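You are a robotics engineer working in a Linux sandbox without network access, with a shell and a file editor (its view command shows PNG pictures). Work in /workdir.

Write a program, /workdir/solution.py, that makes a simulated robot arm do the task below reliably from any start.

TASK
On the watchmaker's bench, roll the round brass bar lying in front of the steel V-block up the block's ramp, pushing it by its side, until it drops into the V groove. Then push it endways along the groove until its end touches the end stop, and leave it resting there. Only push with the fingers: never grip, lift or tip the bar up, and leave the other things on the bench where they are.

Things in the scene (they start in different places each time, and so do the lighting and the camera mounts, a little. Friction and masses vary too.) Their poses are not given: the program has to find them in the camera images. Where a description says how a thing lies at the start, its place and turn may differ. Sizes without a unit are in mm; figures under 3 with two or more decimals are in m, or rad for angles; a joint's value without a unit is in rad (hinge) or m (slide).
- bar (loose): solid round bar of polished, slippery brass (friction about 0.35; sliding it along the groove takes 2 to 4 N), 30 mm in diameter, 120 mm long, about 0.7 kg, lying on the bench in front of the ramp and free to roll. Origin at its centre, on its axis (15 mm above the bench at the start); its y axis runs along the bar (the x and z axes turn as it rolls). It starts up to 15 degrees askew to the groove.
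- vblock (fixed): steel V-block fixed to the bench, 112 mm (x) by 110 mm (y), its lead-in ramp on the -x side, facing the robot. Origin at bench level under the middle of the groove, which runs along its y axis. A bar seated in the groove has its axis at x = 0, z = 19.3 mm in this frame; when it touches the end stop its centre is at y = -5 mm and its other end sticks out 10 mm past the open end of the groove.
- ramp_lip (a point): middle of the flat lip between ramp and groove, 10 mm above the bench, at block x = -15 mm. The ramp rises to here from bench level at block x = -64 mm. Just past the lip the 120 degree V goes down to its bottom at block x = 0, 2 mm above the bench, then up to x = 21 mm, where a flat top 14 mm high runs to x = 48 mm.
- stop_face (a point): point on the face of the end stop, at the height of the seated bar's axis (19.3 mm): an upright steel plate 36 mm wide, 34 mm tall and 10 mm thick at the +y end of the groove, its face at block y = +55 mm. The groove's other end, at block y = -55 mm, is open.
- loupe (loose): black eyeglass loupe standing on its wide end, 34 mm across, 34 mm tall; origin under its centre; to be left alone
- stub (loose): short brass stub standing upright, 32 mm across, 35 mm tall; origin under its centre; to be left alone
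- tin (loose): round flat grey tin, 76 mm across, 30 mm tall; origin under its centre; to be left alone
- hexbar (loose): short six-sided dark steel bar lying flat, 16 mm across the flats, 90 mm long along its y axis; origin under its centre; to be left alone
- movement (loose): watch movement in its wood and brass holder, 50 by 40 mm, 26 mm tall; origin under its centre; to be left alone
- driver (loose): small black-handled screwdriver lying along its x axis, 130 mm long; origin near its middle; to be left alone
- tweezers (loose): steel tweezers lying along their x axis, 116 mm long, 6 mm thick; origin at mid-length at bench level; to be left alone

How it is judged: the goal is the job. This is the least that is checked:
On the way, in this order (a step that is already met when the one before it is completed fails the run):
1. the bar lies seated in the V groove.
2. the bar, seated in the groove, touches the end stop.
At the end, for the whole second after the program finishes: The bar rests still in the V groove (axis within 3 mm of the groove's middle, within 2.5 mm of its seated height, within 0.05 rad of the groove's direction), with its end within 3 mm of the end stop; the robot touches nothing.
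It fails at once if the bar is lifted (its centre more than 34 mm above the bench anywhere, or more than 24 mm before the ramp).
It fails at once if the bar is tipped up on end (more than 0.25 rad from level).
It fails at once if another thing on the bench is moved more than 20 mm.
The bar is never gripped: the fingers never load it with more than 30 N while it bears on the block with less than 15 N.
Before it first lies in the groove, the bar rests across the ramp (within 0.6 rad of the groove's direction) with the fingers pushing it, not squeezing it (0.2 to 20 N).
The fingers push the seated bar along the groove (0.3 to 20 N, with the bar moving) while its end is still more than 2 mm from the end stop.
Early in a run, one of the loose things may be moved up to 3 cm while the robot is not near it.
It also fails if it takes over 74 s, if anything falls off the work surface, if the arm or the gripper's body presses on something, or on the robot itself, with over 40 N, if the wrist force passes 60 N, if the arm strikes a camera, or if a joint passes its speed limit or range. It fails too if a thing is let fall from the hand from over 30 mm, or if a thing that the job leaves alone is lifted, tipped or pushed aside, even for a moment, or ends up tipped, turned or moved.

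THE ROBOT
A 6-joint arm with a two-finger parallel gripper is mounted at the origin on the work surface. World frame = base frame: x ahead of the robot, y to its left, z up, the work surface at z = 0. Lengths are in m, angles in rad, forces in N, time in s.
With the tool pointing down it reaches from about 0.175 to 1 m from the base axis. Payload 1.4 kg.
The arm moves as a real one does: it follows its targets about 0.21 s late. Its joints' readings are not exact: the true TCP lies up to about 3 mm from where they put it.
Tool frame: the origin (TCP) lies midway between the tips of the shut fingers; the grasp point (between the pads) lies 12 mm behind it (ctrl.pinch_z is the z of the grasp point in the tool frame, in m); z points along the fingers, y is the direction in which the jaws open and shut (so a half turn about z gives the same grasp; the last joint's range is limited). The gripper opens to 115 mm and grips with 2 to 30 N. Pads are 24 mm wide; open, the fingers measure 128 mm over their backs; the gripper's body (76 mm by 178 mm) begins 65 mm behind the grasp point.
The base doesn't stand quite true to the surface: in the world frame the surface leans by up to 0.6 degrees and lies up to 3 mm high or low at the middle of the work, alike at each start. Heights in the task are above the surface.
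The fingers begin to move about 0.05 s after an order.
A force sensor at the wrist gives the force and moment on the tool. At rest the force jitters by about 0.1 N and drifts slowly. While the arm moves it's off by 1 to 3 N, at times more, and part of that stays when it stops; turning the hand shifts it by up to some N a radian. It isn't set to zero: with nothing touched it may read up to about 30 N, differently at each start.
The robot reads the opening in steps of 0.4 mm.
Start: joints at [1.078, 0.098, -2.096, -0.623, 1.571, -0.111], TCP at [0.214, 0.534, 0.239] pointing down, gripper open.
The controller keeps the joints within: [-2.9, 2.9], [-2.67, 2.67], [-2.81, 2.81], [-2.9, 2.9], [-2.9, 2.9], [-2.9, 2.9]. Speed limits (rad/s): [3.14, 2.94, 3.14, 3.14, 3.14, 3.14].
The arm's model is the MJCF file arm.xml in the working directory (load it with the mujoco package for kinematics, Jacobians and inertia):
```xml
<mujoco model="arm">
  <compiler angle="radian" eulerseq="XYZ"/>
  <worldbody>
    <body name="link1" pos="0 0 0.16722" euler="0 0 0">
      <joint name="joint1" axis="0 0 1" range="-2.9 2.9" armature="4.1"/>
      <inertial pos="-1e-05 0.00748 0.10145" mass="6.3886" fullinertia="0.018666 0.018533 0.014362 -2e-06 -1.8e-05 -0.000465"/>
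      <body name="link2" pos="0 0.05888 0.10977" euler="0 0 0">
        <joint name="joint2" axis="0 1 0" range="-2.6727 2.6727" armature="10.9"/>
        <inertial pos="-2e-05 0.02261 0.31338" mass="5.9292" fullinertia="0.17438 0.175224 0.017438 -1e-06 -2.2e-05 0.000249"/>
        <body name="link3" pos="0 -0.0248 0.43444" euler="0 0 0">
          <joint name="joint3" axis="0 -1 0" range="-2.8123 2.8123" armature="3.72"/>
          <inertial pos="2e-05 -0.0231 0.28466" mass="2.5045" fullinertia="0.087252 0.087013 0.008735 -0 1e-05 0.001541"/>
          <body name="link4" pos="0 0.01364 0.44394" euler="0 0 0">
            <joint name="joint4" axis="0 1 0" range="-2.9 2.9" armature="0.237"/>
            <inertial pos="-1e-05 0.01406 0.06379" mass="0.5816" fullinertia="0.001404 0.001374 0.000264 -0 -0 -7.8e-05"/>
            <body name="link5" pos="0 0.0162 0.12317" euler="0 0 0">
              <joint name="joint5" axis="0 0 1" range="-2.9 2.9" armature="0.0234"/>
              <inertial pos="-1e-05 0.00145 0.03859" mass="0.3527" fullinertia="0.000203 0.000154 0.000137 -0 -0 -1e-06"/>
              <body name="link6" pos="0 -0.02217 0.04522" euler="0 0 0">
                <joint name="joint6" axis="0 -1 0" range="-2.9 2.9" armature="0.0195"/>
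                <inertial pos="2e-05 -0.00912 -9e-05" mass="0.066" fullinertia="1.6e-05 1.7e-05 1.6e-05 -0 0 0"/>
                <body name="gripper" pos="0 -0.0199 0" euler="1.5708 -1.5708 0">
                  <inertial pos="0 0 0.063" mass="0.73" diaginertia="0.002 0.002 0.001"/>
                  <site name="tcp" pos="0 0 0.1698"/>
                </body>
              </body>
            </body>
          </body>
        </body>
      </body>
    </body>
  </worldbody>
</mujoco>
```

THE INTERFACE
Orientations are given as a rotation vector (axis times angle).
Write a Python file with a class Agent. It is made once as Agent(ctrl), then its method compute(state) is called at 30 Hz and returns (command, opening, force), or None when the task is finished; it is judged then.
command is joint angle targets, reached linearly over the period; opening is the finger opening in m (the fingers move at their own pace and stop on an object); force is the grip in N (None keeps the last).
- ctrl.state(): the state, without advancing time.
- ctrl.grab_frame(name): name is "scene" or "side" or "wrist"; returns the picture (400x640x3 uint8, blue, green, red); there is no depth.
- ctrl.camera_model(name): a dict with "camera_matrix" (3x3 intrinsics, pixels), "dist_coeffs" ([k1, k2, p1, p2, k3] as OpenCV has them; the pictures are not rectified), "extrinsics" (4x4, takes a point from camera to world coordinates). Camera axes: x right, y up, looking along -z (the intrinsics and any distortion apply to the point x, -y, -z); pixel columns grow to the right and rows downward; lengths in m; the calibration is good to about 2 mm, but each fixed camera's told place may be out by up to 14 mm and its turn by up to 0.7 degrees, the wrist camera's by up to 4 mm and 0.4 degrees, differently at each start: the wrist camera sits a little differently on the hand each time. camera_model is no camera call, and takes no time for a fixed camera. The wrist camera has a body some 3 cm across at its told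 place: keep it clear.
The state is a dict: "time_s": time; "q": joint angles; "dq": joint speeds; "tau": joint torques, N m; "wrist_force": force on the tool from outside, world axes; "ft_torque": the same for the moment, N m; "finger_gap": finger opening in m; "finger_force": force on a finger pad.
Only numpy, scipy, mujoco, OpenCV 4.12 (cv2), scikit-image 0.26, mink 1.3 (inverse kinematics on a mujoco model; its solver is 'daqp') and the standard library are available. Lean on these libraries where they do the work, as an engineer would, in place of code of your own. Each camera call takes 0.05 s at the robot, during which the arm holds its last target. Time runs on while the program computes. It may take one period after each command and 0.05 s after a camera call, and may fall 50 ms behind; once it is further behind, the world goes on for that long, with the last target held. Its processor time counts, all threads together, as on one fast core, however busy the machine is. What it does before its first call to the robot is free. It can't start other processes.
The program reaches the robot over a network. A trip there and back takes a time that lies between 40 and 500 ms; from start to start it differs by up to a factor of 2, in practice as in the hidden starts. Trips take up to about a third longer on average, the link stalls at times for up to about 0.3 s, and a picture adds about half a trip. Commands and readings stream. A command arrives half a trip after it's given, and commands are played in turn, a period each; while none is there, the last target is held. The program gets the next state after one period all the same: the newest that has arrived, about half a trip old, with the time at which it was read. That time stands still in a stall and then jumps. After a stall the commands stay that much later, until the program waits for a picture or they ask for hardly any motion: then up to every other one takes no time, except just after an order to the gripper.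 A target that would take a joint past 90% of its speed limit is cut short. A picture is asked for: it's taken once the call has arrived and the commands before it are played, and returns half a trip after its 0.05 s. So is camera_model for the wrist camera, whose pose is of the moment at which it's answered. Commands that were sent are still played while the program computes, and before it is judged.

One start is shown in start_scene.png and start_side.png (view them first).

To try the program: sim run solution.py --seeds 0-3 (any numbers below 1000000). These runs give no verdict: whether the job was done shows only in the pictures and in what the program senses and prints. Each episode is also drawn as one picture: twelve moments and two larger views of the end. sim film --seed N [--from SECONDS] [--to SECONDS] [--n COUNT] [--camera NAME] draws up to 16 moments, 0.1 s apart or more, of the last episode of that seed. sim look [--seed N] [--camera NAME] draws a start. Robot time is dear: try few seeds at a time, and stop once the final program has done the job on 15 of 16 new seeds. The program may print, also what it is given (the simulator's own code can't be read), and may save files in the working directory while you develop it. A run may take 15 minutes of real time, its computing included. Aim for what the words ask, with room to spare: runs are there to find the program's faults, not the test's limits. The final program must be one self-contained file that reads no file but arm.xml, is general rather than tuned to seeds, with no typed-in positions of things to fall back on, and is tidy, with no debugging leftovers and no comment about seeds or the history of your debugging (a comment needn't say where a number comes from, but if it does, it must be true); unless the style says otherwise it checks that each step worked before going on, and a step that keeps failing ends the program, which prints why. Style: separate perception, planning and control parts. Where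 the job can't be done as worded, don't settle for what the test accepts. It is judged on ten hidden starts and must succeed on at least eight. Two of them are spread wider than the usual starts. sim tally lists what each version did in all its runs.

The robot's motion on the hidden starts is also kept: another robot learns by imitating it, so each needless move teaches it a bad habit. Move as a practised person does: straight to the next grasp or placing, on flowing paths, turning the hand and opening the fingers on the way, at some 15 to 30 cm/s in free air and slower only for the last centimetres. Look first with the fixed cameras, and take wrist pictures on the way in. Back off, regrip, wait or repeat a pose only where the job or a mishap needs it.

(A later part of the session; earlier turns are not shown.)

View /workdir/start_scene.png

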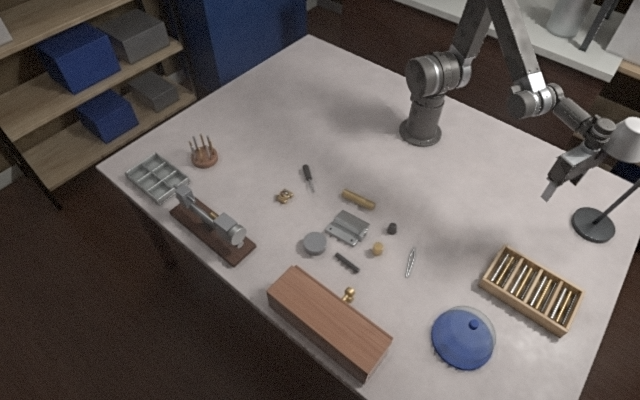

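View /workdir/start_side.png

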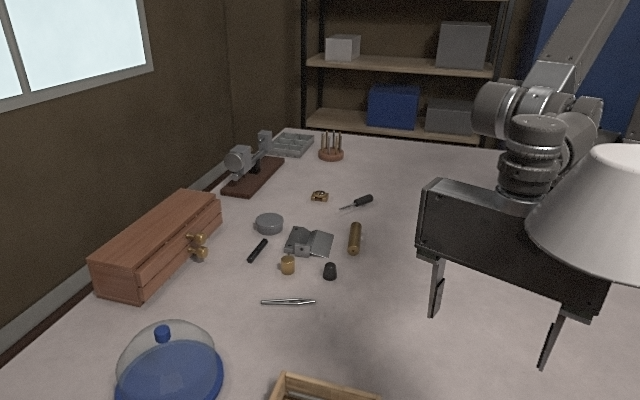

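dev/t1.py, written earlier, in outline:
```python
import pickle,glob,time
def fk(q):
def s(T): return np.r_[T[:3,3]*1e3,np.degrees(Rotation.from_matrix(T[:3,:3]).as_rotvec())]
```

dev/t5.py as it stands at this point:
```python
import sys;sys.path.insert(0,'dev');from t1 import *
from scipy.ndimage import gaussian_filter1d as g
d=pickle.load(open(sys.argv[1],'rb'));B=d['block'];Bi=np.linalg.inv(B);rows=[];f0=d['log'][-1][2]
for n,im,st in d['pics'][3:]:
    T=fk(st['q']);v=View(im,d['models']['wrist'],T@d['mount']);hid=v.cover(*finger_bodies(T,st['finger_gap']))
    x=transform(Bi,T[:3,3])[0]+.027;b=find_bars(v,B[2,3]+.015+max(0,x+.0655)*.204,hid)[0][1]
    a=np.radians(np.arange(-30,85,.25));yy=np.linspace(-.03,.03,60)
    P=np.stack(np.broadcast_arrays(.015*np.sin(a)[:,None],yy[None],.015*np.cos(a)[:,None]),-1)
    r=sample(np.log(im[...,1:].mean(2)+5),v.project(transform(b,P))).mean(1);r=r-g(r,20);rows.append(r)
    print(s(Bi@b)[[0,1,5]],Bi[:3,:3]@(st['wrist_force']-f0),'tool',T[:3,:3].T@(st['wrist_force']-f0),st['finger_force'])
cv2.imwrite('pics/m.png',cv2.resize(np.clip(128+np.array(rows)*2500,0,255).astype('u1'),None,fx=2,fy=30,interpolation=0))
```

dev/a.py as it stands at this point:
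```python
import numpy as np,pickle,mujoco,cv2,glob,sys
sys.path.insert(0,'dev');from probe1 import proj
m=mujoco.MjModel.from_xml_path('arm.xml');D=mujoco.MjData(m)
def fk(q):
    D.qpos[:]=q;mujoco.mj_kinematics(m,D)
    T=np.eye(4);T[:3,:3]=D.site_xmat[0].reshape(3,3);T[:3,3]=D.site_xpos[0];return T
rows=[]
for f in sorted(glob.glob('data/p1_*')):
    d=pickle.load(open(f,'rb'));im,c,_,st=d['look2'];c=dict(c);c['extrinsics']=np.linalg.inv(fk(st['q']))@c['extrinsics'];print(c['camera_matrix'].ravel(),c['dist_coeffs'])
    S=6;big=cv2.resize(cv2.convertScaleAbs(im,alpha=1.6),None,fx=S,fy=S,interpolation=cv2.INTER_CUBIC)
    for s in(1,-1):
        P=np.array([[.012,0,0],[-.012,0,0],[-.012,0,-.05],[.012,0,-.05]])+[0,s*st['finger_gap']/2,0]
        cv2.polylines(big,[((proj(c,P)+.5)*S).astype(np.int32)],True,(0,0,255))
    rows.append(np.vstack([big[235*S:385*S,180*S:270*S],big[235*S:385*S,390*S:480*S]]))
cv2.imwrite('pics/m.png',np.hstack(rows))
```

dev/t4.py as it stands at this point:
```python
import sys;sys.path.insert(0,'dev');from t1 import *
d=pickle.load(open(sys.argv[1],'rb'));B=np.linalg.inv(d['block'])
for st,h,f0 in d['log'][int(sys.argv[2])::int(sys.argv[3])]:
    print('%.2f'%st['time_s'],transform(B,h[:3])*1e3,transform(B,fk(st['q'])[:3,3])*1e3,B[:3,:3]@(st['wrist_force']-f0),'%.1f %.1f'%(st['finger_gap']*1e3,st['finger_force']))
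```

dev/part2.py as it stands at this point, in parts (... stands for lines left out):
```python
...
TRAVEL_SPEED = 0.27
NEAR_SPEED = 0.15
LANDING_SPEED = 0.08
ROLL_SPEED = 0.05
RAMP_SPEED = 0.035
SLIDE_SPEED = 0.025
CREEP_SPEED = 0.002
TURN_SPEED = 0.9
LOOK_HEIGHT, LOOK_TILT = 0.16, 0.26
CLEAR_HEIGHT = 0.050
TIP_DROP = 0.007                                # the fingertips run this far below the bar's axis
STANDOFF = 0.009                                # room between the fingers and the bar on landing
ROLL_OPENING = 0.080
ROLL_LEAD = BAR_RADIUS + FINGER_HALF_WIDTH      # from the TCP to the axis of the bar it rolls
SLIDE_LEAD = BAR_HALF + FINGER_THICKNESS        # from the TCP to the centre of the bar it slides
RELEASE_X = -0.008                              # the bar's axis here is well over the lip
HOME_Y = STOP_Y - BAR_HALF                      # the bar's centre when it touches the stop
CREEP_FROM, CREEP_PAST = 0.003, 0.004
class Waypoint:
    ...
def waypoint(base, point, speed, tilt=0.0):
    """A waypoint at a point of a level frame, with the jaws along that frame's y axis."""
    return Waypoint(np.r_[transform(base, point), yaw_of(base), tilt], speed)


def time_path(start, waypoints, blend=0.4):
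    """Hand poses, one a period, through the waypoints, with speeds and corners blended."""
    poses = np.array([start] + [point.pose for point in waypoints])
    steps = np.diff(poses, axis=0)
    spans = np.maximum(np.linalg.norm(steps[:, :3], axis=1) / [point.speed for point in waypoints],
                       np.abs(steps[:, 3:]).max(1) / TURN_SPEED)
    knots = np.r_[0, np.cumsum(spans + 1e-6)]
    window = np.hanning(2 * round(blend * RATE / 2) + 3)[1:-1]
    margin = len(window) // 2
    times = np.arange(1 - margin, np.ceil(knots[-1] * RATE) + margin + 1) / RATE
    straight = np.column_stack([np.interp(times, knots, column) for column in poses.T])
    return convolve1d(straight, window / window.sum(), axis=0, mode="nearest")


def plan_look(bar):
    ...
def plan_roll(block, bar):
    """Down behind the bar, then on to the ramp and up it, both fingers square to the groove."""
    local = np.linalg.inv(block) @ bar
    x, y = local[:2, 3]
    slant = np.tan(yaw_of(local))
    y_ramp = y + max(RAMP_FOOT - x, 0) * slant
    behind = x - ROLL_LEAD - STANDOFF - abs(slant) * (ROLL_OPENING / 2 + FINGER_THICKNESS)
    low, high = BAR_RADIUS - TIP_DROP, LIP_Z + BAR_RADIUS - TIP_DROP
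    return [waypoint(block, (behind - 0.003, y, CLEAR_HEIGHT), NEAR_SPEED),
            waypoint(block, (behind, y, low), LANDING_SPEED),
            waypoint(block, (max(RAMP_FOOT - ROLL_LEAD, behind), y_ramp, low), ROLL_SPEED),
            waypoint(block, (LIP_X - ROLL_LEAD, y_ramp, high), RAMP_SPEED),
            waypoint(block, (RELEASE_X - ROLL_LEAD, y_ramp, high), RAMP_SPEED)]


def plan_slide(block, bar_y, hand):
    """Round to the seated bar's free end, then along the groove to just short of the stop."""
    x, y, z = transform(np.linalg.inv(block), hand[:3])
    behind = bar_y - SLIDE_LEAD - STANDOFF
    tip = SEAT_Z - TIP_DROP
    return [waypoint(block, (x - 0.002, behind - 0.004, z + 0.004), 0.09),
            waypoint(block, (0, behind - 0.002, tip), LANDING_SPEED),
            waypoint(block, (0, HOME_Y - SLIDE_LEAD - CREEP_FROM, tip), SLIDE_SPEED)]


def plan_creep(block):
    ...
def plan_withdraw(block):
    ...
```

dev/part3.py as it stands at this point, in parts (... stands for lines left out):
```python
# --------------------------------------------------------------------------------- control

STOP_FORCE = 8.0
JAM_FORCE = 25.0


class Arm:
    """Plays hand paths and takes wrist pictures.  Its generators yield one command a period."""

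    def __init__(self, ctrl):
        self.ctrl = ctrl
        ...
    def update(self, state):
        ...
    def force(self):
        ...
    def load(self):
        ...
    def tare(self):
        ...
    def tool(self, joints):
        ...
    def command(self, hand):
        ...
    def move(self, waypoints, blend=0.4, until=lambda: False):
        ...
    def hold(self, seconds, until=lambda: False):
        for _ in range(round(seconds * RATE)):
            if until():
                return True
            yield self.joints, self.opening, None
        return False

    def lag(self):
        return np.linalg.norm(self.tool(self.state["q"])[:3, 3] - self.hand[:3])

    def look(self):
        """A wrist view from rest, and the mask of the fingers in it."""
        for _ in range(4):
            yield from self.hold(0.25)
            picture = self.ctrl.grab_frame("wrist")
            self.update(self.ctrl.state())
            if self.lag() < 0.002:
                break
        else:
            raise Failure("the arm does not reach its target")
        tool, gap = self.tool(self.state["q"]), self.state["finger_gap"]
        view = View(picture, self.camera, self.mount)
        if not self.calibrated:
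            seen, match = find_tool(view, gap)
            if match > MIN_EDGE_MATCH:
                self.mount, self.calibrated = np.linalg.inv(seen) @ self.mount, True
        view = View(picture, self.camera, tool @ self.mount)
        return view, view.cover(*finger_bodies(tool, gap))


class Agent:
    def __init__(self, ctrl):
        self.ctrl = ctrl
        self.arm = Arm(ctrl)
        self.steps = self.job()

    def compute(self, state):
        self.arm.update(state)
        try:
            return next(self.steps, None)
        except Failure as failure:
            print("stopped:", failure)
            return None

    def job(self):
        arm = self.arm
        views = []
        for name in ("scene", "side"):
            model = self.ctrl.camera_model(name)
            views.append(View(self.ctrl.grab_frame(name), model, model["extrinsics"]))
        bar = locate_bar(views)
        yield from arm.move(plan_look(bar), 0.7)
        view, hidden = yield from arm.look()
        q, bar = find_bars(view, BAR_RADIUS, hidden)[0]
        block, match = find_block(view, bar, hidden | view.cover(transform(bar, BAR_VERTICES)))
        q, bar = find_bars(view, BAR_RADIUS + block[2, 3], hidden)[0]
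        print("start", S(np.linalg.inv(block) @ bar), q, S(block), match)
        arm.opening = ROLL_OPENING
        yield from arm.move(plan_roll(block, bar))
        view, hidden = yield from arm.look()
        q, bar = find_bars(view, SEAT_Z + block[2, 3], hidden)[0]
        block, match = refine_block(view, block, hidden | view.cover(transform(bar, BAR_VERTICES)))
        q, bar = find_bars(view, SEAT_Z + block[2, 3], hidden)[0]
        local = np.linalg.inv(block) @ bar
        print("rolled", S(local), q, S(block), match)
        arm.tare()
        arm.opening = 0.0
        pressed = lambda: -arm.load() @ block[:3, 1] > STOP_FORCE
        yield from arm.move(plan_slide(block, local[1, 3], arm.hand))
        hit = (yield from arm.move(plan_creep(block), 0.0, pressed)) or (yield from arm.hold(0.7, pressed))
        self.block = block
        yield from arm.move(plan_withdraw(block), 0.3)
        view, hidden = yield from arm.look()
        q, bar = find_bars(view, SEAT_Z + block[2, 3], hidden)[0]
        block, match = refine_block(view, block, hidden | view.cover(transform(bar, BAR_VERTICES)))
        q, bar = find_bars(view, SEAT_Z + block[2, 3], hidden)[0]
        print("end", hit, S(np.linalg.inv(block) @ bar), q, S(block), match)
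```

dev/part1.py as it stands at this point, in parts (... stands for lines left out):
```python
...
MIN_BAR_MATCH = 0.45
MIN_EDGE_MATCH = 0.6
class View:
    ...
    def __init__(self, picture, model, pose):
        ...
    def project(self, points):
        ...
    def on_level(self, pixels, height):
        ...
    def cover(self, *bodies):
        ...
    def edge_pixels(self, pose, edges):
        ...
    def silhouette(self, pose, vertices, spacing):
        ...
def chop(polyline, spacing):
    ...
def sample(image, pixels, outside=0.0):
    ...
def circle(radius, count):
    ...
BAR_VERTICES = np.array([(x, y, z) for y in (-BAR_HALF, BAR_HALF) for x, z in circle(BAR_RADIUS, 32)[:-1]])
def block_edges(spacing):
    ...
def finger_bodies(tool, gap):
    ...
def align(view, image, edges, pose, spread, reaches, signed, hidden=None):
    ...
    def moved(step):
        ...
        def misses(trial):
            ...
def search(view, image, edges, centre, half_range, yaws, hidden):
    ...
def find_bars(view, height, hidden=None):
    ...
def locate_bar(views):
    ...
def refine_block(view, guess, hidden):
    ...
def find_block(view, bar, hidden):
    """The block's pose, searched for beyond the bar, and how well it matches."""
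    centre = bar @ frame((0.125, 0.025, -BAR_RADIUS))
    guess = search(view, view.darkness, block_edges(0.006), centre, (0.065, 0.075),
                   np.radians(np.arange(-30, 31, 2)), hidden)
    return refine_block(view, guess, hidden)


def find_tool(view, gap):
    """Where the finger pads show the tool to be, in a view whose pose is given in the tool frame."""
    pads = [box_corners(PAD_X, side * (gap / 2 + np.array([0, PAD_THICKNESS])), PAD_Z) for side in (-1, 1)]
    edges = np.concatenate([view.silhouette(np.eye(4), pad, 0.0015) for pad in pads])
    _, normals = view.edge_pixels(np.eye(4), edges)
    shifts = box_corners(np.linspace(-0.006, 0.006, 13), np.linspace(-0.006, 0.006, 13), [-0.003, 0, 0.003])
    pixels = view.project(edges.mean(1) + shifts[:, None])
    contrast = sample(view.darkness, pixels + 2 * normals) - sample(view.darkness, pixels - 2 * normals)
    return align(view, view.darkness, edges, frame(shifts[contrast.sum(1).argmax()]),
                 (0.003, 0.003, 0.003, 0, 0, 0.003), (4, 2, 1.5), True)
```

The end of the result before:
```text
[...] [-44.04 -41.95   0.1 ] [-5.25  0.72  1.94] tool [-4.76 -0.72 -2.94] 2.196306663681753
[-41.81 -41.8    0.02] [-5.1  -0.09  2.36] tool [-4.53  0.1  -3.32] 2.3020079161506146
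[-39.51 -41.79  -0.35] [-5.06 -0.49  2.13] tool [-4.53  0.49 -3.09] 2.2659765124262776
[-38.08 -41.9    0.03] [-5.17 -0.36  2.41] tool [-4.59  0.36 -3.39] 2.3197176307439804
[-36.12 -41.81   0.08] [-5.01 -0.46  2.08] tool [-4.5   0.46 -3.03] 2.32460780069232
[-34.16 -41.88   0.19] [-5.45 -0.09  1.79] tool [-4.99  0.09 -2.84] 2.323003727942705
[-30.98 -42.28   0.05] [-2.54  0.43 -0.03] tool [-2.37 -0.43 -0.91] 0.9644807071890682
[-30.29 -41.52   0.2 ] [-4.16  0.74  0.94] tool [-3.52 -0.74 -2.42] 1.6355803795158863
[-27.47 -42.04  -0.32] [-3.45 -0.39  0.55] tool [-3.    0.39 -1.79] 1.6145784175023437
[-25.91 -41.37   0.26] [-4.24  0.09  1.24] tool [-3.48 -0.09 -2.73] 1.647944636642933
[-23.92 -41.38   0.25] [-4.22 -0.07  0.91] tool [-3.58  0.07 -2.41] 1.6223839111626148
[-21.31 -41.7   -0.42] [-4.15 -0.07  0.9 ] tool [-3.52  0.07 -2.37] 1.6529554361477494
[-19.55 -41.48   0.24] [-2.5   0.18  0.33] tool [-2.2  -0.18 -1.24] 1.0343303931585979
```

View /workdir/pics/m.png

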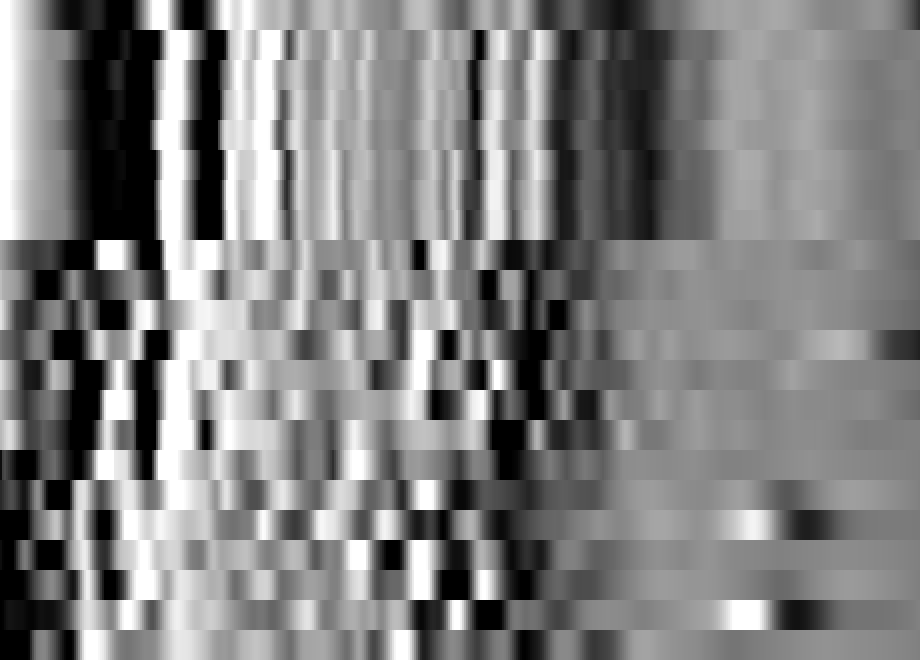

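```bash
cd /workdir; cat > dev/t5.py <<'E'
import sys;sys.path.insert(0,'dev');from t1 import *
from scipy.ndimage import gaussian_filter1d as g
for f in sys.argv[1:]:
  d=pickle.load(open(f,'rb'));B=d['block'];Bi=np.linalg.inv(B);prev=None;print(f)
  for n,im,st in d['pics'][3:]:
    T=fk(st['q']);v=View(im,d['models']['wrist'],T@d['mount']);hid=v.cover(*finger_bodies(T,st['finger_gap']))
    x=transform(Bi,T[:3,3])[0]+.027;b=find_bars(v,B[2,3]+.015+max(0,x+.0655)*.204,hid)[0][1]
    a=np.radians(np.arange(-45,60,.25));yy=np.linspace(-.055,.055,220)
    P=np.stack(np.broadcast_arrays(.015*np.sin(a)[:,None],yy[None],.015*np.cos(a)[:,None]),-1)
    uv=v.project(transform(b,P));r=sample(np.log(im[...,1:].mean(2)+5),uv);r=g(r,12,axis=1);r=r-g(r,16,axis=0);r/=np.sqrt(g(r*r,40,axis=0))+1e-4
    r[sample(hid.astype('f'),uv)>0]=0
    x=s(Bi@b)[0]
    if prev:
        c=np.array([np.mean(r[k:]*prev[1][:len(r)-k]) for k in range(0,200)]);e=np.degrees((x-prev[0])/.98/15)
        print(' x %.1f  rolling would be %.1f deg, best shift %.1f (corr %.2f; at zero %.2f) finger %.2f'%(x,e,c.argmax()/4,c.max(),c[:4].max(),st['finger_force']))
    prev=(x,r)
E
python dev/t5.py data/r_1.2234.pkl
```

```text
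data/r_1.2234.pkl
 x -60.0  rolling would be 5.3 deg, best shift 2.8 (corr 0.41; at zero 0.27) finger 2.50
 x -57.7  rolling would be 8.9 deg, best shift 0.0 (corr 0.60; at zero 0.60) finger 2.49
 x -55.8  rolling would be 7.5 deg, best shift 0.0 (corr 0.76; at zero 0.76) finger 2.51
 x -53.8  rolling would be 8.0 deg, best shift 0.0 (corr 0.72; at zero 0.72) finger 2.51
 x -51.9  rolling would be 7.1 deg, best shift 0.5 (corr 0.67; at zero 0.67) finger 2.51
 x -49.9  rolling would be 7.9 deg, best shift 0.0 (corr 0.76; at zero 0.76) finger 2.52
 x -48.0  rolling would be 7.6 deg, best shift 0.0 (corr 0.77; at zero 0.77) finger 2.51
 x -44.8  rolling would be 12.5 deg, best shift 39.0 (corr 0.14; at zero 0.08) finger 0.52
 x -44.0  rolling would be 2.8 deg, best shift 8.8 (corr 0.53; at zero 0.31) finger 2.20
 x -41.8  rolling would be 8.7 deg, best shift 8.5 (corr 0.42; at zero 0.35) finger 2.30
 x -39.5  rolling would be 9.0 deg, best shift 5.8 (corr 0.48; at zero 0.23) finger 2.27
 x -38.1  rolling would be 5.6 deg, best shift 9.8 (corr 0.40; at zero 0.24) finger 2.32
 x -36.1  rolling would be 7.6 deg, best shift 7.5 (corr 0.55; at zero 0.33) finger 2.32
 x -34.2  rolling would be 7.7 deg, best shift 7.5 (corr 0.56; at zero 0.39) finger 2.32
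 x -31.0  rolling would be 12.4 deg, best shift 0.0 (corr 0.57; at zero 0.57) finger 0.96
 x -30.3  rolling would be 2.7 deg, best shift 9.0 (corr 0.49; at zero 0.37) finger 1.64
 x -27.5  rolling would be 11.0 deg, best shift 5.2 (corr 0.32; at zero 0.16) finger 1.61
 x -25.9  rolling would be 6.1 deg, best shift 4.0 (corr 0.33; at zero 0.19) finger 1.65
 x -23.9  rolling would be 7.8 deg, best shift 7.8 (corr 0.56; at zero 0.48) finger 1.62
 x -21.3  rolling would be 10.2 deg, best shift 4.5 (corr 0.38; at zero 0.05) finger 1.65
 x -19.6  rolling would be 6.8 deg, best shift 0.0 (corr 0.31; at zero 0.31) finger 1.03
```

```bash
cd /workdir; cat > dev/part2.py <<'E'
# -------------------------------------------------------------------------------- planning

TRAVEL_SPEED = 0.27
NEAR_SPEED = 0.17
LANDING_SPEED = 0.08
ROLL_SPEED = 0.05
RAMP_SPEED = 0.035
SLIDE_SPEED = 0.03
CREEP_SPEED = 0.006
TURN_SPEED = 0.9

# Upright fingers hold the bar's side by friction and skid it up the ramp.  Leaning the tips
# forward puts the contact below the bar's axis, so that it rolls.  The lean grows as the bar
# rises and leaves room under it for the fingers' rear corners.
LEAN, RAMP_LEAN = 0.26, 0.41
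RAMP_SLOPE = LIP_Z / (LIP_X - RAMP_FOOT)
FULL_LEAN_X = -0.040
RELEASE_X = -0.008                              # the bar's axis here is well over the lip

LOOK_HEIGHT = 0.16
CLEAR_HEIGHT = 0.05
STANDOFF = 0.009                                # room between the fingers and the bar on landing
ROLL_OPENING = 0.08
ROLL_LEAD = BAR_RADIUS + FINGER_HALF_WIDTH      # from the TCP to the axis of the bar it rolls
SLIDE_LEAD = BAR_HALF + FINGER_THICKNESS        # from the TCP to the centre of the bar it slides
HOME_Y = STOP_Y - BAR_HALF                      # the bar's centre when it touches the stop
LANE = (-0.051, -0.011)                         # its centre must be over the block, its end clear of the stop


@dataclass
class Waypoint:
    """A hand pose (x, y, z, yaw, forward lean) and the speed on the way to it."""
    pose: np.ndarray
    speed: float


def waypoint(base, point, lean, speed):
    """A waypoint at a point of a level frame, with the jaws along that frame's y axis."""
    return Waypoint(np.r_[transform(base, point), yaw_of(base), lean], speed)


def time_path(start, waypoints, blend):
    """Hand poses, one a period, through the waypoints, with speeds and corners blended."""
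    poses = np.array([start] + [point.pose for point in waypoints])
    steps = np.diff(poses, axis=0)
    spans = np.maximum(np.linalg.norm(steps[:, :3], axis=1) / [point.speed for point in waypoints],
                       np.abs(steps[:, 3:]).max(1) / TURN_SPEED)
    knots = np.r_[0, np.cumsum(spans + 1e-6)]
    window = np.hanning(2 * round(blend * RATE / 2) + 3)[1:-1]
    margin = len(window) // 2
    times = np.arange(1 - margin, np.ceil(knots[-1] * RATE) + margin + 1) / RATE
    straight = np.column_stack([np.interp(times, knots, column) for column in poses.T])
    return convolve1d(straight, window / window.sum(), axis=0, mode="nearest")


def placing(block, bar):
    """The bar's x, y and turn in the block's frame."""
    local = np.linalg.inv(block) @ bar
    return local[0, 3], local[1, 3], yaw_of(local)


def is_seated(block, bar):
    x, _, turn = placing(block, bar)
    return abs(x) < 0.004 and abs(turn) < 0.05


def arrival_y(block, bar):
    """Where the bar will meet the ramp: on the bench it rolls the way it faces."""
    x, y, turn = placing(block, bar)
    return y + max(RAMP_FOOT - x, 0) * np.tan(turn)


def pushing_at(block, x, y, speed):
    """The waypoint at which the fingertips' front corners touch a bar whose axis is over x."""
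    height = BAR_RADIUS + np.clip((x - RAMP_FOOT) * RAMP_SLOPE, 0, LIP_Z)
    lean = np.interp(x, (RAMP_FOOT, FULL_LEAN_X), (LEAN, RAMP_LEAN))
    return waypoint(block, (x - ROLL_LEAD * np.cos(lean), y, height - ROLL_LEAD * np.sin(lean)), lean, speed)


def plan_rise(hand):
    """Straight up until the fingers are above everything near the block."""
    return [Waypoint(np.r_[hand[:2], max(hand[2], CLEAR_HEIGHT + 0.01), hand[3:]], NEAR_SPEED)]


def plan_look(bar):
    """To just behind and above the bar, from where the wrist camera also sees the block."""
    return [waypoint(bar, (-0.02, 0.005, LOOK_HEIGHT - BAR_RADIUS), LEAN, TRAVEL_SPEED)]


def plan_shift(block, bar):
    """Push the bar endways on the bench into the lane that leads up the ramp."""
    shift = np.clip(arrival_y(block, bar), LANE[0] + 0.012, LANE[1] - 0.012) - arrival_y(block, bar)
    side = np.sign(shift)
    touch, clear, tip = -side * SLIDE_LEAD, -side * (SLIDE_LEAD + STANDOFF), -0.006
    return [waypoint(bar, (0, clear, CLEAR_HEIGHT - BAR_RADIUS), LEAN, NEAR_SPEED),
            waypoint(bar, (0, clear, tip), LEAN, LANDING_SPEED),
            waypoint(bar, (0, touch + shift + side * 0.002, tip), LEAN, SLIDE_SPEED),
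            waypoint(bar, (0, clear + shift, tip), LEAN, SLIDE_SPEED)]


def plan_roll(block, bar):
    """Down behind the bar, then on to the ramp and up it, both fingers square to the groove."""
    x, y, turn = placing(block, bar)
    y_ramp = arrival_y(block, bar)
    behind = x - STANDOFF - abs(np.tan(turn)) * (ROLL_OPENING / 2 + FINGER_THICKNESS)
    landing = pushing_at(block, behind, y, LANDING_SPEED)
    above = Waypoint(landing.pose + (0, 0, CLEAR_HEIGHT - 0.008, 0, 0), NEAR_SPEED)
    stages = [(RAMP_FOOT, ROLL_SPEED), (FULL_LEAN_X, RAMP_SPEED), (LIP_X, RAMP_SPEED), (RELEASE_X, RAMP_SPEED)]
    return [above, landing] + [pushing_at(block, at, y_ramp, speed) for at, speed in stages if at > behind]


def plan_roll_on(block, hand):
    """A little further, for a bar that has stayed on the lip."""
    y = transform(np.linalg.inv(block), hand[:3])[1]
    return [pushing_at(block, RELEASE_X + 0.006, y, RAMP_SPEED)]


def sliding_at(block, bar_y, speed):
    """The waypoint at which the shut fingers touch the end of a seated bar whose centre is at bar_y."""
    return waypoint(block, (0.003, bar_y - SLIDE_LEAD, SEAT_Z - 0.006), RAMP_LEAN, speed)


def plan_slide(block, bar, hand):
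    """Round to the seated bar's free end, then along the groove to just short of the stop."""
    x, _, z = transform(np.linalg.inv(block), hand[:3])
    behind = placing(block, bar)[1] - STANDOFF
    return [waypoint(block, (x, behind - SLIDE_LEAD - 0.004, z + 0.003), RAMP_LEAN, 0.12),
            sliding_at(block, behind - 0.002, 0.1),
            sliding_at(block, HOME_Y - 0.003, SLIDE_SPEED)]


def plan_press(block, past):
    """Slowly on, to the given distance past where the bar should meet the stop."""
    return [sliding_at(block, HOME_Y + past, CREEP_SPEED)]


def plan_withdraw(block):
    """Off the bar's end, then up to where the wrist camera sees the whole bar."""
    off = sliding_at(block, HOME_Y - STANDOFF, 0.05)
    return [off] + plan_rise(off.pose)


E
python - <<'E'
p=open('/workdir/dev/part3.py').read()
a=p.index('class Agent:')
p=p[:a]+'''class Agent:
    def __init__(self, ctrl):
        self.ctrl = ctrl
        self.arm = Arm(ctrl)
        self.block = None
        self.bar = None
        self.steps = self.job()

    def compute(self, state):
        self.arm.update(state)
        return next(self.steps, None)

    def job(self):
        try:
            yield from self.seat_bar()
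            yield from self.slide_home()
            print("done: the bar rests in the groove against the end stop")
        except Failure as failure:
            print("stopped:", failure)
            yield from self.arm.move(plan_rise(self.arm.hand))

    def look_from_afar(self):
        """Rough pose of the bar from the fixed cameras."""
        for _ in range(ATTEMPTS):
            views = []
            for name in ("scene", "side"):
                model = self.ctrl.camera_model(name)
                views.append(View(self.ctrl.grab_frame(name), model, model["extrinsics"]))
            bar = locate_bar(views)
            if bar is not None:
                return bar
        raise Failure("the fixed cameras do not show the bar")

    def look_closely(self, bar_height):
        """Update the bar and the block from a wrist picture; the bar is None if either is not found."""
        view, fingers = yield from self.arm.look()
        self.bar, block = observe(view, fingers, bar_height, self.block)
        if block is not None:
            self.block = block
        self.arm.tare()

    def push(self, waypoints):
        """Follow a path that touches the bar, and give way if it jams.  Returns whether it ran freely."""
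        arm = self.arm
        jammed = yield from arm.move(waypoints, until=lambda: np.linalg.norm(arm.load()) > JAM_FORCE)
        if jammed:
            print("the fingers met too much resistance")
            yield from arm.give_way()
        return not jammed

    def seated(self):
        return self.bar is not None and is_seated(self.block, self.bar)

    def seat_bar(self):
        """Roll the bar up the ramp until it is seen to lie in the groove."""
        arm = self.arm
        for _ in range(ATTEMPTS + 1):
            rough = self.look_from_afar() if self.bar is None else self.bar
            arm.opening = FULL_OPENING if self.block is None else arm.opening
            yield from arm.move(plan_rise(arm.hand) + plan_look(rough), blend=0.7)
            yield from self.look_closely(BAR_RADIUS)
            if self.bar is None:
                trouble = "the wrist camera does not show the bar and the block"
                continue
            if placing(self.block, self.bar)[0] > LIP_X:
                yield from self.look_closely(SEAT_Z)
                if self.seated():
                    return
                raise Failure("the bar lies on the block but not in the groove")
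            if not LANE[0] < arrival_y(self.block, self.bar) < LANE[1]:
                trouble = "the bar cannot be lined up with the ramp"
                arm.opening = 0.0
                yield from self.push(plan_shift(self.block, self.bar))
                continue

            trouble = "the bar does not drop into the groove"
            arm.opening = ROLL_OPENING
            ran_freely = yield from self.push(plan_roll(self.block, self.bar))
            yield from self.look_closely(SEAT_Z)
            if ran_freely and not self.seated():
                yield from self.push(plan_roll_on(self.block, arm.hand))
                yield from self.look_closely(SEAT_Z)
            if self.seated():
                return
        raise Failure(trouble)

    def press_on_stop(self):
        """Creep on until the stop is felt to take the push.  Returns whether it was."""
        arm = self.arm

        def thrust():
            return -arm.load() @ self.block[:3, 1]

        firm = np.clip(thrust() + 3.5, *STOP_FORCE)
        for past in (0.003, 0.006, 0.009):
            if ((yield from arm.move(plan_press(self.block, past), blend=0.0, until=lambda: thrust() > firm))
                    or (yield from arm.hold(0.8, until=lambda: thrust() > firm))):
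                return True
        return False

    def slide_home(self):
        """Push the seated bar along the groove until it is felt and seen to be at the stop."""
        arm = self.arm
        arm.opening = 0.0
        for _ in range(ATTEMPTS):
            felt = False
            if (yield from self.push(plan_slide(self.block, self.bar, arm.hand))):
                felt = yield from self.press_on_stop()
                yield from arm.move(plan_withdraw(self.block), blend=0.3)
            else:
                yield from arm.move(plan_rise(arm.hand))
            yield from self.look_closely(SEAT_Z)
            if not self.seated():
                yield from self.look_closely(SEAT_Z)
            if not self.seated():
                raise Failure("the bar is not seen in the groove after the endways push")
            if felt and placing(self.block, self.bar)[1] > HOME_Y - 0.002:
                return
        raise Failure("the bar does not reach the end stop")
'''
p=p.replace('''STOP_FORCE = 8.0
JAM_FORCE = 25.0
''','''ATTEMPTS = 3
STOP_FORCE = (7.0, 10.0)        # bounds on the push that is taken to mean the bar is against the stop
JAM_FORCE = 16.0
''')
p=p.replace('''    def lag(self):
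        return np.linalg.norm(self.tool(self.state["q"])[:3, 3] - self.hand[:3])
''','''    def position(self):
        return self.tool(self.state["q"])[:3, 3]

    def give_way(self):
        """Take the target back to where the hand really is."""
        yield from self.move([Waypoint(np.r_[self.position(), self.hand[3:]], TRAVEL_SPEED)], blend=0.0)
''').replace('if self.lag() < 0.002:','if np.linalg.norm(self.position() - self.hand[:3]) < 0.0015:')
p=p.replace('''        view = View(picture, self.camera, self.mount)
        if not self.calibrated:
            seen, match = find_tool(view, gap)
            if match > MIN_EDGE_MATCH:
                self.mount, self.calibrated = np.linalg.inv(seen) @ self.mount, True
        view = View(picture, self.camera, tool @ self.mount)
''','''        if not self.calibrated and gap > 0.05:
            seen, match = find_tool(View(picture, self.camera, self.mount), gap)
            if match > MIN_EDGE_MATCH:
                self.mount, self.calibrated = np.linalg.inv(seen) @ self.mount, True
        view = View(picture, self.camera, tool @ self.mount)
''')
p=p.replace("            arm.opening = FULL_OPENING if self.block is None else arm.opening\n","")
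p=p.replace("yield from arm.move(plan_rise(arm.hand) + plan_look(rough), blend=0.7)","""if arm.hand[2] < CLEAR_HEIGHT:
                yield from arm.move(plan_rise(arm.hand))
                arm.opening = FULL_OPENING
            yield from arm.move(plan_look(rough), blend=0.7)""")
open('/workdir/dev/part3.py','w').write(p)
p=open('/workdir/dev/part1.py').read()
p=p.replace('def find_tool(','''def observe(view, fingers, bar_height, known_block):
    """Poses of the bar and the block in a wrist view, or (None, None).

    bar_height is that of the bar's axis above the bench; the bench's own height comes from the block.
    """
    bench = 0.0 if known_block is None else known_block[2, 3]
    for _, bar in find_bars(view, bench + bar_height, fingers):
        hidden = fingers | view.cover(transform(bar, BAR_VERTICES * (1.1, 1.02, 1.1)))
        block, match = find_block(view, bar, hidden) if known_block is None else refine_block(view, known_block, hidden)
        if match > MIN_EDGE_MATCH:
            centre = view.on_level(view.project(bar[None, :3, 3]), block[2, 3] + bar_height)[0]
            return frame(centre, yaw_of(bar)), block
    return None, None


def find_tool(''')
open('/workdir/dev/part1.py','w').write(p)
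E
cat >> dev/tail.py <<'E'
_rb=refine_block; _ft=find_tool; _ob=observe
def refine_block(*a):
    r=_rb(*a); print('   block',S(r[0]),'%.2f'%r[1],end=''); return r
def find_tool(*a):
    r=_ft(*a); print('   tool',S(r[0]),'%.2f'%r[1]); return r
def observe(*a):
    b,B=_ob(*a); print('  bar',None if b is None else (S(np.linalg.inv(B)@b),'arr %.1f'%(arrival_y(B,b)*1e3))); return b,B
E
cat > dev/exp.py <<'E'
_push=_Agent.push
def push(self,w):
    if len(w)==6:
        y=transform(np.linalg.inv(self.block),w[2].pose[:3])[1]
        yield from self.arm.move(w[:3])
        for x in (-.060,-.056,-.052,-.048,-.044,-.040,-.036,-.032):
            yield from self.arm.move([pushing_at(self.block,x,y,.03)],.1); yield from self.arm.look()
        w=w[4:]
    return (yield from _push(self,w))
_Agent.push=push
E
cat dev/part[0-3].py dev/tail.py dev/exp.py > dev/try2.py; rm data/r_*; sim run dev/try2.py --seeds 4-7; sed -i "s/d\['pics'\]\[3:\]/d['pics'][3:11]/" dev/t5.py; python dev/t5.py data/r_*
```

```text
seed 4: ran (23.76 s, 0.18 s of it while the program computed)
  peaks (forces smoothed over 0.04 s; joint_speed as a share of its limit): {'wrist_N': 15.78, 'joint_speed': 0.3}
  printed:
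       tool [ 1.2 -0.1  3.  -0.2] 0.91
       block [548.6  47.   -0.7 -13.9] 0.88  bar (array([-108. ,  -35.2,   15. ,   -9.2]), 'arr -42.3')
       block [549.3  47.6   0.1 -13.7] 0.90  bar (array([  0.3, -43.3,  19.3,   0.2]), 'arr -43.3')
       block [547.8  47.9  -0.8 -13.5] 0.82  bar (array([ 1.7, -4.2, 19.3, -0.3]), 'arr -4.2')
    done: the bar rests in the groove against the end stop
    data/r_1.2201.pkl
seed 5: ran (23.12 s, 0.2 s of it while the program computed)
  peaks (forces smoothed over 0.04 s; joint_speed as a share of its limit): {'wrist_N': 12.65, 'joint_speed': 0.21}
  printed:
       tool [3.2 0.8 1.7 0.2] 0.93
       block [656.4  59.1   0.5  -7.4] 0.90  bar (array([-123.9,  -35.3,   15. ,  -12.8]), 'arr -49.0')
       block [656.   59.9  -0.1  -6.9] 0.79  bar (array([ -0.5, -49.1,  19.3,  -0.2]), 'arr -49.1')
       block [655.4  59.9   0.1  -7.2] 0.83  bar (array([-0.3, -4.5, 19.3,  0.2]), 'arr -4.5')
    done: the bar rests in the groove against the end stop
    data/r_1.2150.pkl
seed 6: ran (22.27 s, 0.22 s of it while the program computed)
  peaks (forces smoothed over 0.04 s; joint_speed as a share of its limit): {'wrist_N': 12.99, 'joint_speed': 0.24}
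  printed:
       tool [ 0.4  0.9 -2.9 -0.2] 0.91
       block [558.4 -84.   -2.7  -4.4] 0.76  bar (array([-97.8, -30.6,  15. ,  -5.8]), 'arr -34.0')
       block [559.1 -84.4  -1.   -4.4] 0.89  bar (array([ -0.4, -34.7,  19.3,  -0.1]), 'arr -34.7')
       block [558.4 -84.   -1.1  -4.4] 0.90  bar (array([ 0.8, -4.6, 19.3,  0.3]), 'arr -4.6')
    done: the bar rests in the groove against the end stop
    data/r_1.2084.pkl
seed 7: ran (20.55 s, 0.14 s of it while the program computed)
  peaks (forces smoothed over 0.04 s; joint_speed as a share of its limit): {'wrist_N': 14.94, 'joint_speed': 0.2}
  printed:
       tool [ 0.4 -1.3 -1.1 -0.1] 0.88
       block [599.8 176.3   0.7  -8.9] 0.91  bar (array([-116.6,  -25.1,   15. ,    9.2]), 'arr -16.6')
       block [600.5 176.7   1.6  -8.9] 0.95  bar (array([  0.5, -15.8,  19.3,  -0.1]), 'arr -15.8')
       block [599.2 177.2   0.7  -9. ] 0.87  bar (array([ 1.7, -4.2, 19.3,  0.1]), 'arr -4.2')
    done: the bar rests in the groove against the end stop
    data/r_1.1970.pkl
seed 4 drawn, picture: /workdir/pics/film_10_4.png
seed 5 drawn, picture: /workdir/pics/film_10_5.png
seed 6 drawn, picture: /workdir/pics/film_10_6.png
seed 7 drawn, picture: /workdir/pics/film_10_7.png
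4 run
data/r_1.1970.pkl
 x -57.9  rolling would be 10.9 deg, best shift 2.8 (corr 0.42; at zero 0.23) finger 1.35
 x -53.9  rolling would be 15.7 deg, best shift 0.0 (corr 0.31; at zero 0.31) finger 1.32
 x -48.8  rolling would be 19.8 deg, best shift 2.5 (corr 0.12; at zero 0.08) finger 1.28
 x -46.1  rolling would be 10.5 deg, best shift 3.2 (corr 0.43; at zero 0.19) finger 1.26
 x -42.1  rolling would be 15.8 deg, best shift 0.0 (corr 0.34; at zero 0.34) finger 1.22
 x -37.7  rolling would be 17.1 deg, best shift 2.8 (corr 0.28; at zero 0.24) finger 1.18
 x -33.7  rolling would be 15.6 deg, best shift 1.8 (corr 0.48; at zero 0.45) finger 1.15
data/r_1.2084.pkl
 x -57.7  rolling would be 20.3 deg, best shift 0.0 (corr 0.16; at zero 0.16) finger 1.55
 x -54.8  rolling would be 11.2 deg, best shift 3.2 (corr 0.50; at zero 0.36) finger 1.51
 x -50.9  rolling would be 15.1 deg, best shift 0.0 (corr 0.53; at zero 0.53) finger 1.49
 x -46.2  rolling would be 18.5 deg, best shift 0.0 (corr 0.39; at zero 0.39) finger 1.47
 x -43.2  rolling would be 11.9 deg, best shift 3.0 (corr 0.43; at zero 0.36) finger 1.40
 x -38.9  rolling would be 16.6 deg, best shift 1.0 (corr 0.52; at zero 0.52) finger 1.15
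 x -33.8  rolling would be 19.9 deg, best shift 0.0 (corr 0.35; at zero 0.35) finger 1.32
data/r_1.2150.pkl
 x -57.4  rolling would be 15.8 deg, best shift 1.0 (corr 0.40; at zero 0.39) finger 1.37
 x -52.9  rolling would be 17.4 deg, best shift 2.5 (corr 0.28; at zero 0.24) finger 1.38
 x -49.5  rolling would be 13.4 deg, best shift 0.0 (corr 0.36; at zero 0.36) finger 1.33
 x -45.6  rolling would be 15.4 deg, best shift 0.0 (corr 0.34; at zero 0.34) finger 1.27
 x -41.6  rolling would be 15.3 deg, best shift 2.2 (corr 0.33; at zero 0.29) finger 1.29
 x -37.6  rolling would be 15.7 deg, best shift 0.0 (corr 0.30; at zero 0.30) finger 1.10
 x -33.4  rolling would be 16.3 deg, best shift 0.0 (corr 0.46; at zero 0.46) finger 1.17
data/r_1.2201.pkl
 x -57.3  rolling would be 16.8 deg, best shift 3.0 (corr 0.42; at zero 0.24) finger 1.75
 x -53.6  rolling would be 14.5 deg, best shift 3.2 (corr 0.37; at zero 0.31) finger 1.65
 x -49.6  rolling would be 15.9 deg, best shift 0.8 (corr 0.44; at zero 0.44) finger 1.61
 x -45.4  rolling would be 16.3 deg, best shift 2.2 (corr 0.37; at zero 0.29) finger 1.56
 x -41.7  rolling would be 14.5 deg, best shift 3.8 (corr 0.38; at zero 0.14) finger 1.53
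 x -37.6  rolling would be 15.8 deg, best shift 1.5 (corr 0.29; at zero 0.28) finger 1.27
 x -33.5  rolling would be 15.9 deg, best shift 2.8 (corr 0.34; at zero 0.25) finger 1.43
```

```bash
cd /workdir; cat > dev/t5.py <<'E'
import sys;sys.path.insert(0,'dev');from t1 import *
from scipy.ndimage import gaussian_filter1d as g
ims=[]
for f in sys.argv[1:]:
  d=pickle.load(open(f,'rb'));B=d['block'];Bi=np.linalg.inv(B);R=[];X=[];crop=[]
  for n,im,st in d['pics'][3:11]:
    T=fk(st['q']);v=View(im,d['models']['wrist'],T@d['mount']);hid=v.cover(*finger_bodies(T,st['finger_gap']))
    x=transform(Bi,T[:3,3])[0]+.026;b=find_bars(v,B[2,3]+.015+max(0,x+.0655)*.204,hid)[0][1]
    a=np.radians(np.arange(-50,55,.25));yy=np.linspace(-.055,.055,220)
    P=np.stack(np.broadcast_arrays(.015*np.sin(a)[:,None],yy[None],.015*np.cos(a)[:,None]),-1)
    uv=v.project(transform(b,P));r=sample(np.log(im[...,1:].mean(2)+5),uv);r=g(r,8,axis=1);r=g(r,3,axis=0)-g(r,14,axis=0);crop.append(r[::-2]);r=r/(np.sqrt(g(r*r,30,axis=0))+1e-3)
    R.append(r);X.append(s(Bi@b)[0])
  R=np.array(R);R-=R.mean(0);ks=np.arange(0,120)
  C=np.array([[np.mean(R[i+1][k:]*R[i][:R.shape[1]-k]) for k in ks] for i in range(7)])
  print(f,'expected 15.6 a step; best',C.argmax(1)/4,C.max(1),'sum',C.mean(0).argmax()/4)
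  ims.append(np.hstack(crop))
cv2.imwrite('pics/m.png',np.clip(128+np.vstack(ims)*5000,0,255).astype('u1'))
E
python dev/t5.py data/r_*; python dev/t4.py data/r_1.2201.pkl 330 4 | tail -60
```

View /workdir/pics/m.png

```text
data/r_1.1970.pkl expected 15.6 a step; best [ 9.75  3.5   3.5  10.25 21.5  23.   10.5 ] [0.12 0.09 0.1  0.11 0.1  0.1  0.14] sum 3.25
data/r_1.2084.pkl expected 15.6 a step; best [11.75 29.75 23.75  9.25 13.75 18.5  17.75] [0.12 0.05 0.06 0.1  0.08 0.05 0.08] sum 11.25
data/r_1.2150.pkl expected 15.6 a step; best [ 7.    4.25  9.5   9.75  3.25 29.    8.25] [0.2  0.1  0.13 0.1  0.06 0.06 0.09] sum 8.0
data/r_1.2201.pkl expected 15.6 a step; best [16.    4.   29.75 14.   15.75 24.25 16.  ] [0.17 0.13 0.14 0.17 0.25 0.09 0.26] sum 15.5
15.48 [-36.59 -42.73  14.22] [-51.59 -42.59  11.55] [-4.7  -0.38  0.31] 80.0 1.6
15.62 [-33.16 -42.76  14.29] [-47.14 -42.6   12.7 ] [-4.3  -0.09  0.38] 80.0 1.5
15.75 [-32.07 -42.76  14.29] [-42.69 -42.65  13.59] [-4.63 -0.03  0.37] 80.0 1.5
15.88 [-32.02 -42.76  14.29] [-38.2  -42.73  14.32] [-0.45 -0.39  0.1 ] 80.0 0.2
16.01 [-32.02 -42.76  14.29] [-34.   -42.74  14.74] [-0.35 -0.55 -0.72] 80.0 0.0
16.52 [-32.02 -42.93  14.29] [-32.12 -42.76  14.24] [-0.31 -0.2   0.09] 80.0 0.0
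16.65 [-32.04 -46.88  14.44] [-32.07 -42.76  14.27] [-0.05  0.14 -0.12] 80.0 0.0
16.79 [-32.09 -58.92  14.9 ] [-32.05 -42.77  14.28] [-0.37  0.19 -0.09] 77.2 0.0
16.93 [-32.16 -74.74  15.49] [-31.95 -43.07  14.27] [-0.12  0.25  0.08] 58.8 0.0
17.06 [-32.22 -90.73  16.09] [-31.33 -46.34  14.57] [ 0.31  0.95 -0.02] 38.0 0.0
17.19 [ -32.15 -106.54   16.67] [-31.56 -56.02  15.11] [0.5  0.76 0.44] 16.9 0.0
17.32 [ -28.91 -118.4    16.84] [-31.82 -69.75  15.65] [0.86 1.48 0.96] 1.6 0.0
17.45 [ -18.93 -121.83   16.12] [-31.78 -84.11  16.24] [ 0.36 -0.04 -0.89] 0.4 0.0
17.59 [  -6.24 -121.22   15.04] [ -31.75 -100.54   16.6 ] [0.14 0.52 0.21] 0.4 0.0
17.72 [   2.11 -119.31   14.32] [ -30.14 -112.5    16.49] [0.65 0.57 0.31] 0.4 0.0
17.86 [   4.07 -115.8    14.15] [ -22.86 -119.24   15.18] [-0.14 -0.17  0.19] 0.4 0.0
17.99 [   4.1  -111.8    14.15] [ -10.66 -120.4    15.05] [ 0.59  0.63 -0.56] 0.4 0.0
18.12 [   4.12 -107.8    14.15] [  -1.13 -119.8    14.91] [1.15 0.39 0.44] 0.4 0.0
18.26 [   4.14 -103.8    14.15] [   2.48 -117.     14.45] [ 0.52 -0.35 -0.78] 0.4 0.0
18.39 [  4.16 -99.8   14.15] [   3.17 -113.19   14.05] [ 0.25 -0.65 -0.03] 0.4 0.0
18.52 [  4.17 -95.8   14.15] [   3.59 -109.67   14.04] [-0.42 -2.81  0.61] 0.4 1.2
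18.65 [  4.19 -91.8   14.15] [   3.86 -105.94   14.12] [-0.95 -2.56  1.07] 0.4 1.3
18.78 [  4.21 -87.8   14.15] [   4.07 -101.82   14.18] [-0.84 -2.66  0.65] 0.4 1.3
18.92 [  4.22 -83.8   14.15] [  4.17 -97.75  14.21] [-0.81 -2.78  1.33] 0.4 1.3
19.06 [  4.24 -79.81  14.15] [  4.23 -93.46  14.23] [-0.49 -2.51  1.25] 0.4 1.4
19.18 [  4.25 -76.31  14.15] [  4.26 -89.69  14.23] [-0.56 -2.18  1.46] 0.4 1.4
19.32 [  4.26 -74.68  14.15] [  4.27 -85.43  14.21] [ 0.   -3.22  2.19] 0.4 1.4
19.45 [  4.26 -74.5   14.15] [  4.28 -81.68  14.19] [-1.26 -2.41  1.52] 0.4 1.4
19.59 [  4.26 -73.7   14.15] [  4.28 -77.84  14.18] [-0.42 -2.34  1.63] 0.4 1.4
19.72 [  4.27 -72.9   14.15] [  4.29 -75.7   14.19] [-0.78 -2.7   1.85] 0.4 1.4
19.85 [  4.27 -72.1   14.15] [  4.27 -74.83  14.17] [-0.54 -2.98  1.75] 0.4 1.4
19.99 [  4.27 -71.3   14.15] [  4.26 -74.13  14.14] [-0.32 -2.6   1.93] 0.4 1.4
20.12 [  4.28 -70.5   14.15] [  4.26 -73.4   14.14] [-0.72 -3.03  1.95] 0.4 1.8
20.25 [  4.28 -69.7   14.15] [  4.26 -73.37  14.16] [-1.27 -7.01  2.77] 0.4 3.7
20.39 [  4.28 -70.91  14.15] [  4.26 -73.37  14.17] [-1.67 -9.91  3.35] 0.4 5.2
20.52 [  4.25 -76.25  14.52] [  4.25 -73.37  14.18] [ -1.94 -12.68   3.66] 0.4 6.6
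20.65 [  4.24 -80.14  23.96] [  4.25 -73.38  14.19] [ -2.57 -14.78   4.26] 0.4 7.7
20.78 [  4.24 -80.5   45.17] [  4.27 -73.39  14.18] [ -3.12 -13.02   4.26] 0.4 6.8
20.93 [  4.24 -80.5   59.29] [  4.36 -73.71  14.41] [ 0.1   0.09 -0.3 ] 0.4 0.0
21.06 [  4.24 -80.5   60.78] [  3.77 -77.19  20.04] [-0.01  0.03 -0.78] 0.4 0.0
21.19 [  4.24 -80.5   60.78] [  3.89 -78.98  36.85] [ 0.08  0.86 -0.66] 0.4 0.0
21.32 [  4.24 -80.5   60.78] [  5.18 -79.26  53.73] [0.61 0.7  1.08] 0.4 0.0
21.84 [  4.24 -80.5   60.78] [  3.9  -80.44  59.7 ] [-0.11  0.6   0.34] 0.4 0.0
21.98 [  4.24 -80.5   60.78] [  4.12 -80.47  60.35] [-0.01 -0.08  0.1 ] 0.4 0.0
```

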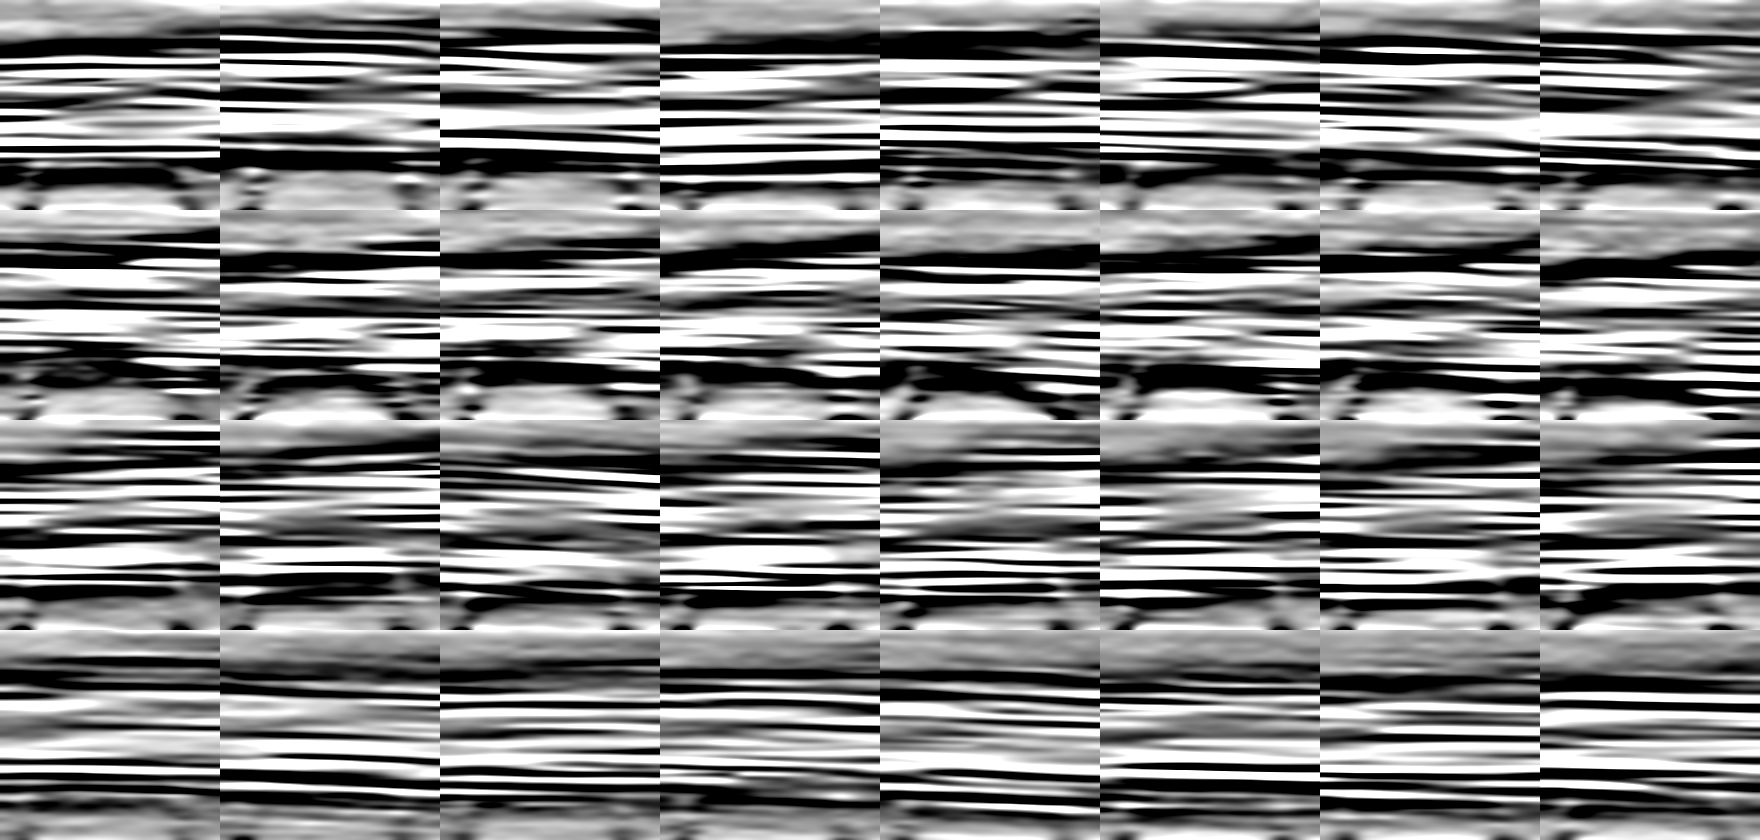

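```bash
cd /workdir; python - <<'E'
p=open('dev/t5.py').read()
p=p.replace("x=transform(Bi,T[:3,3])[0]+.026;b=find_bars(v,B[2,3]+.015+max(0,x+.0655)*.204,hid)[0][1]","b=frame(transform(T,[.027,0,0]),yaw_of(T))")
open('dev/t5.py','w').write(p)
E
python dev/t5.py data/r_*
cat > dev/t6.py <<'E'
import sys;sys.path.insert(0,'dev');from t1 import *
for f in sys.argv[1:]:
    d=pickle.load(open(f,'rb'));B=np.linalg.inv(d['block']);L=[l for l in d['log'] if l[0]['finger_gap']<.002]
    y=np.array([transform(B,fk(st['q'])[:3,3])[1] for st,h,f0 in L]);F=np.array([st['finger_force'] for st,h,f0 in L]);yc=np.array([transform(B,h[:3])[1] for st,h,f0 in L])
    print(f,'stop at %.1f cmd %.1f peak finger %.1f slide %.1f'%(y[F.argmax()]*1e3,yc[-120:].max()*1e3,F.max(),np.median(F[(F>.5)&(y<-.075)])))
E
python dev/t6.py data/r_*
```

```text
data/r_1.1970.pkl expected 15.6 a step; best [ 3.    4.25  7.5   5.75 23.   29.75  2.75] [0.16 0.07 0.07 0.14 0.11 0.11 0.1 ] sum 4.25
data/r_1.2084.pkl expected 15.6 a step; best [ 2.25 18.75 18.25 12.5  29.75  2.75  3.75] [0.12 0.06 0.05 0.11 0.09 0.09 0.12] sum 3.25
data/r_1.2150.pkl expected 15.6 a step; best [ 7.    6.25  7.   13.    3.75 29.75  0.  ] [0.16 0.2  0.16 0.05 0.07 0.1  0.07] sum 6.75
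data/r_1.2201.pkl expected 15.6 a step; best [ 4.    3.25  2.5  14.25 15.25  2.75 16.  ] [0.14 0.15 0.08 0.17 0.18 0.12 0.21] sum 3.25
data/r_1.1970.pkl stop at -73.0 cmd -69.8 peak finger 6.6 slide 1.1
data/r_1.2084.pkl stop at -73.5 cmd -69.8 peak finger 6.5 slide 1.3
data/r_1.2150.pkl stop at -73.3 cmd -69.6 peak finger 6.1 slide 1.0
data/r_1.2201.pkl stop at -73.4 cmd -69.7 peak finger 7.7 slide 1.4
```

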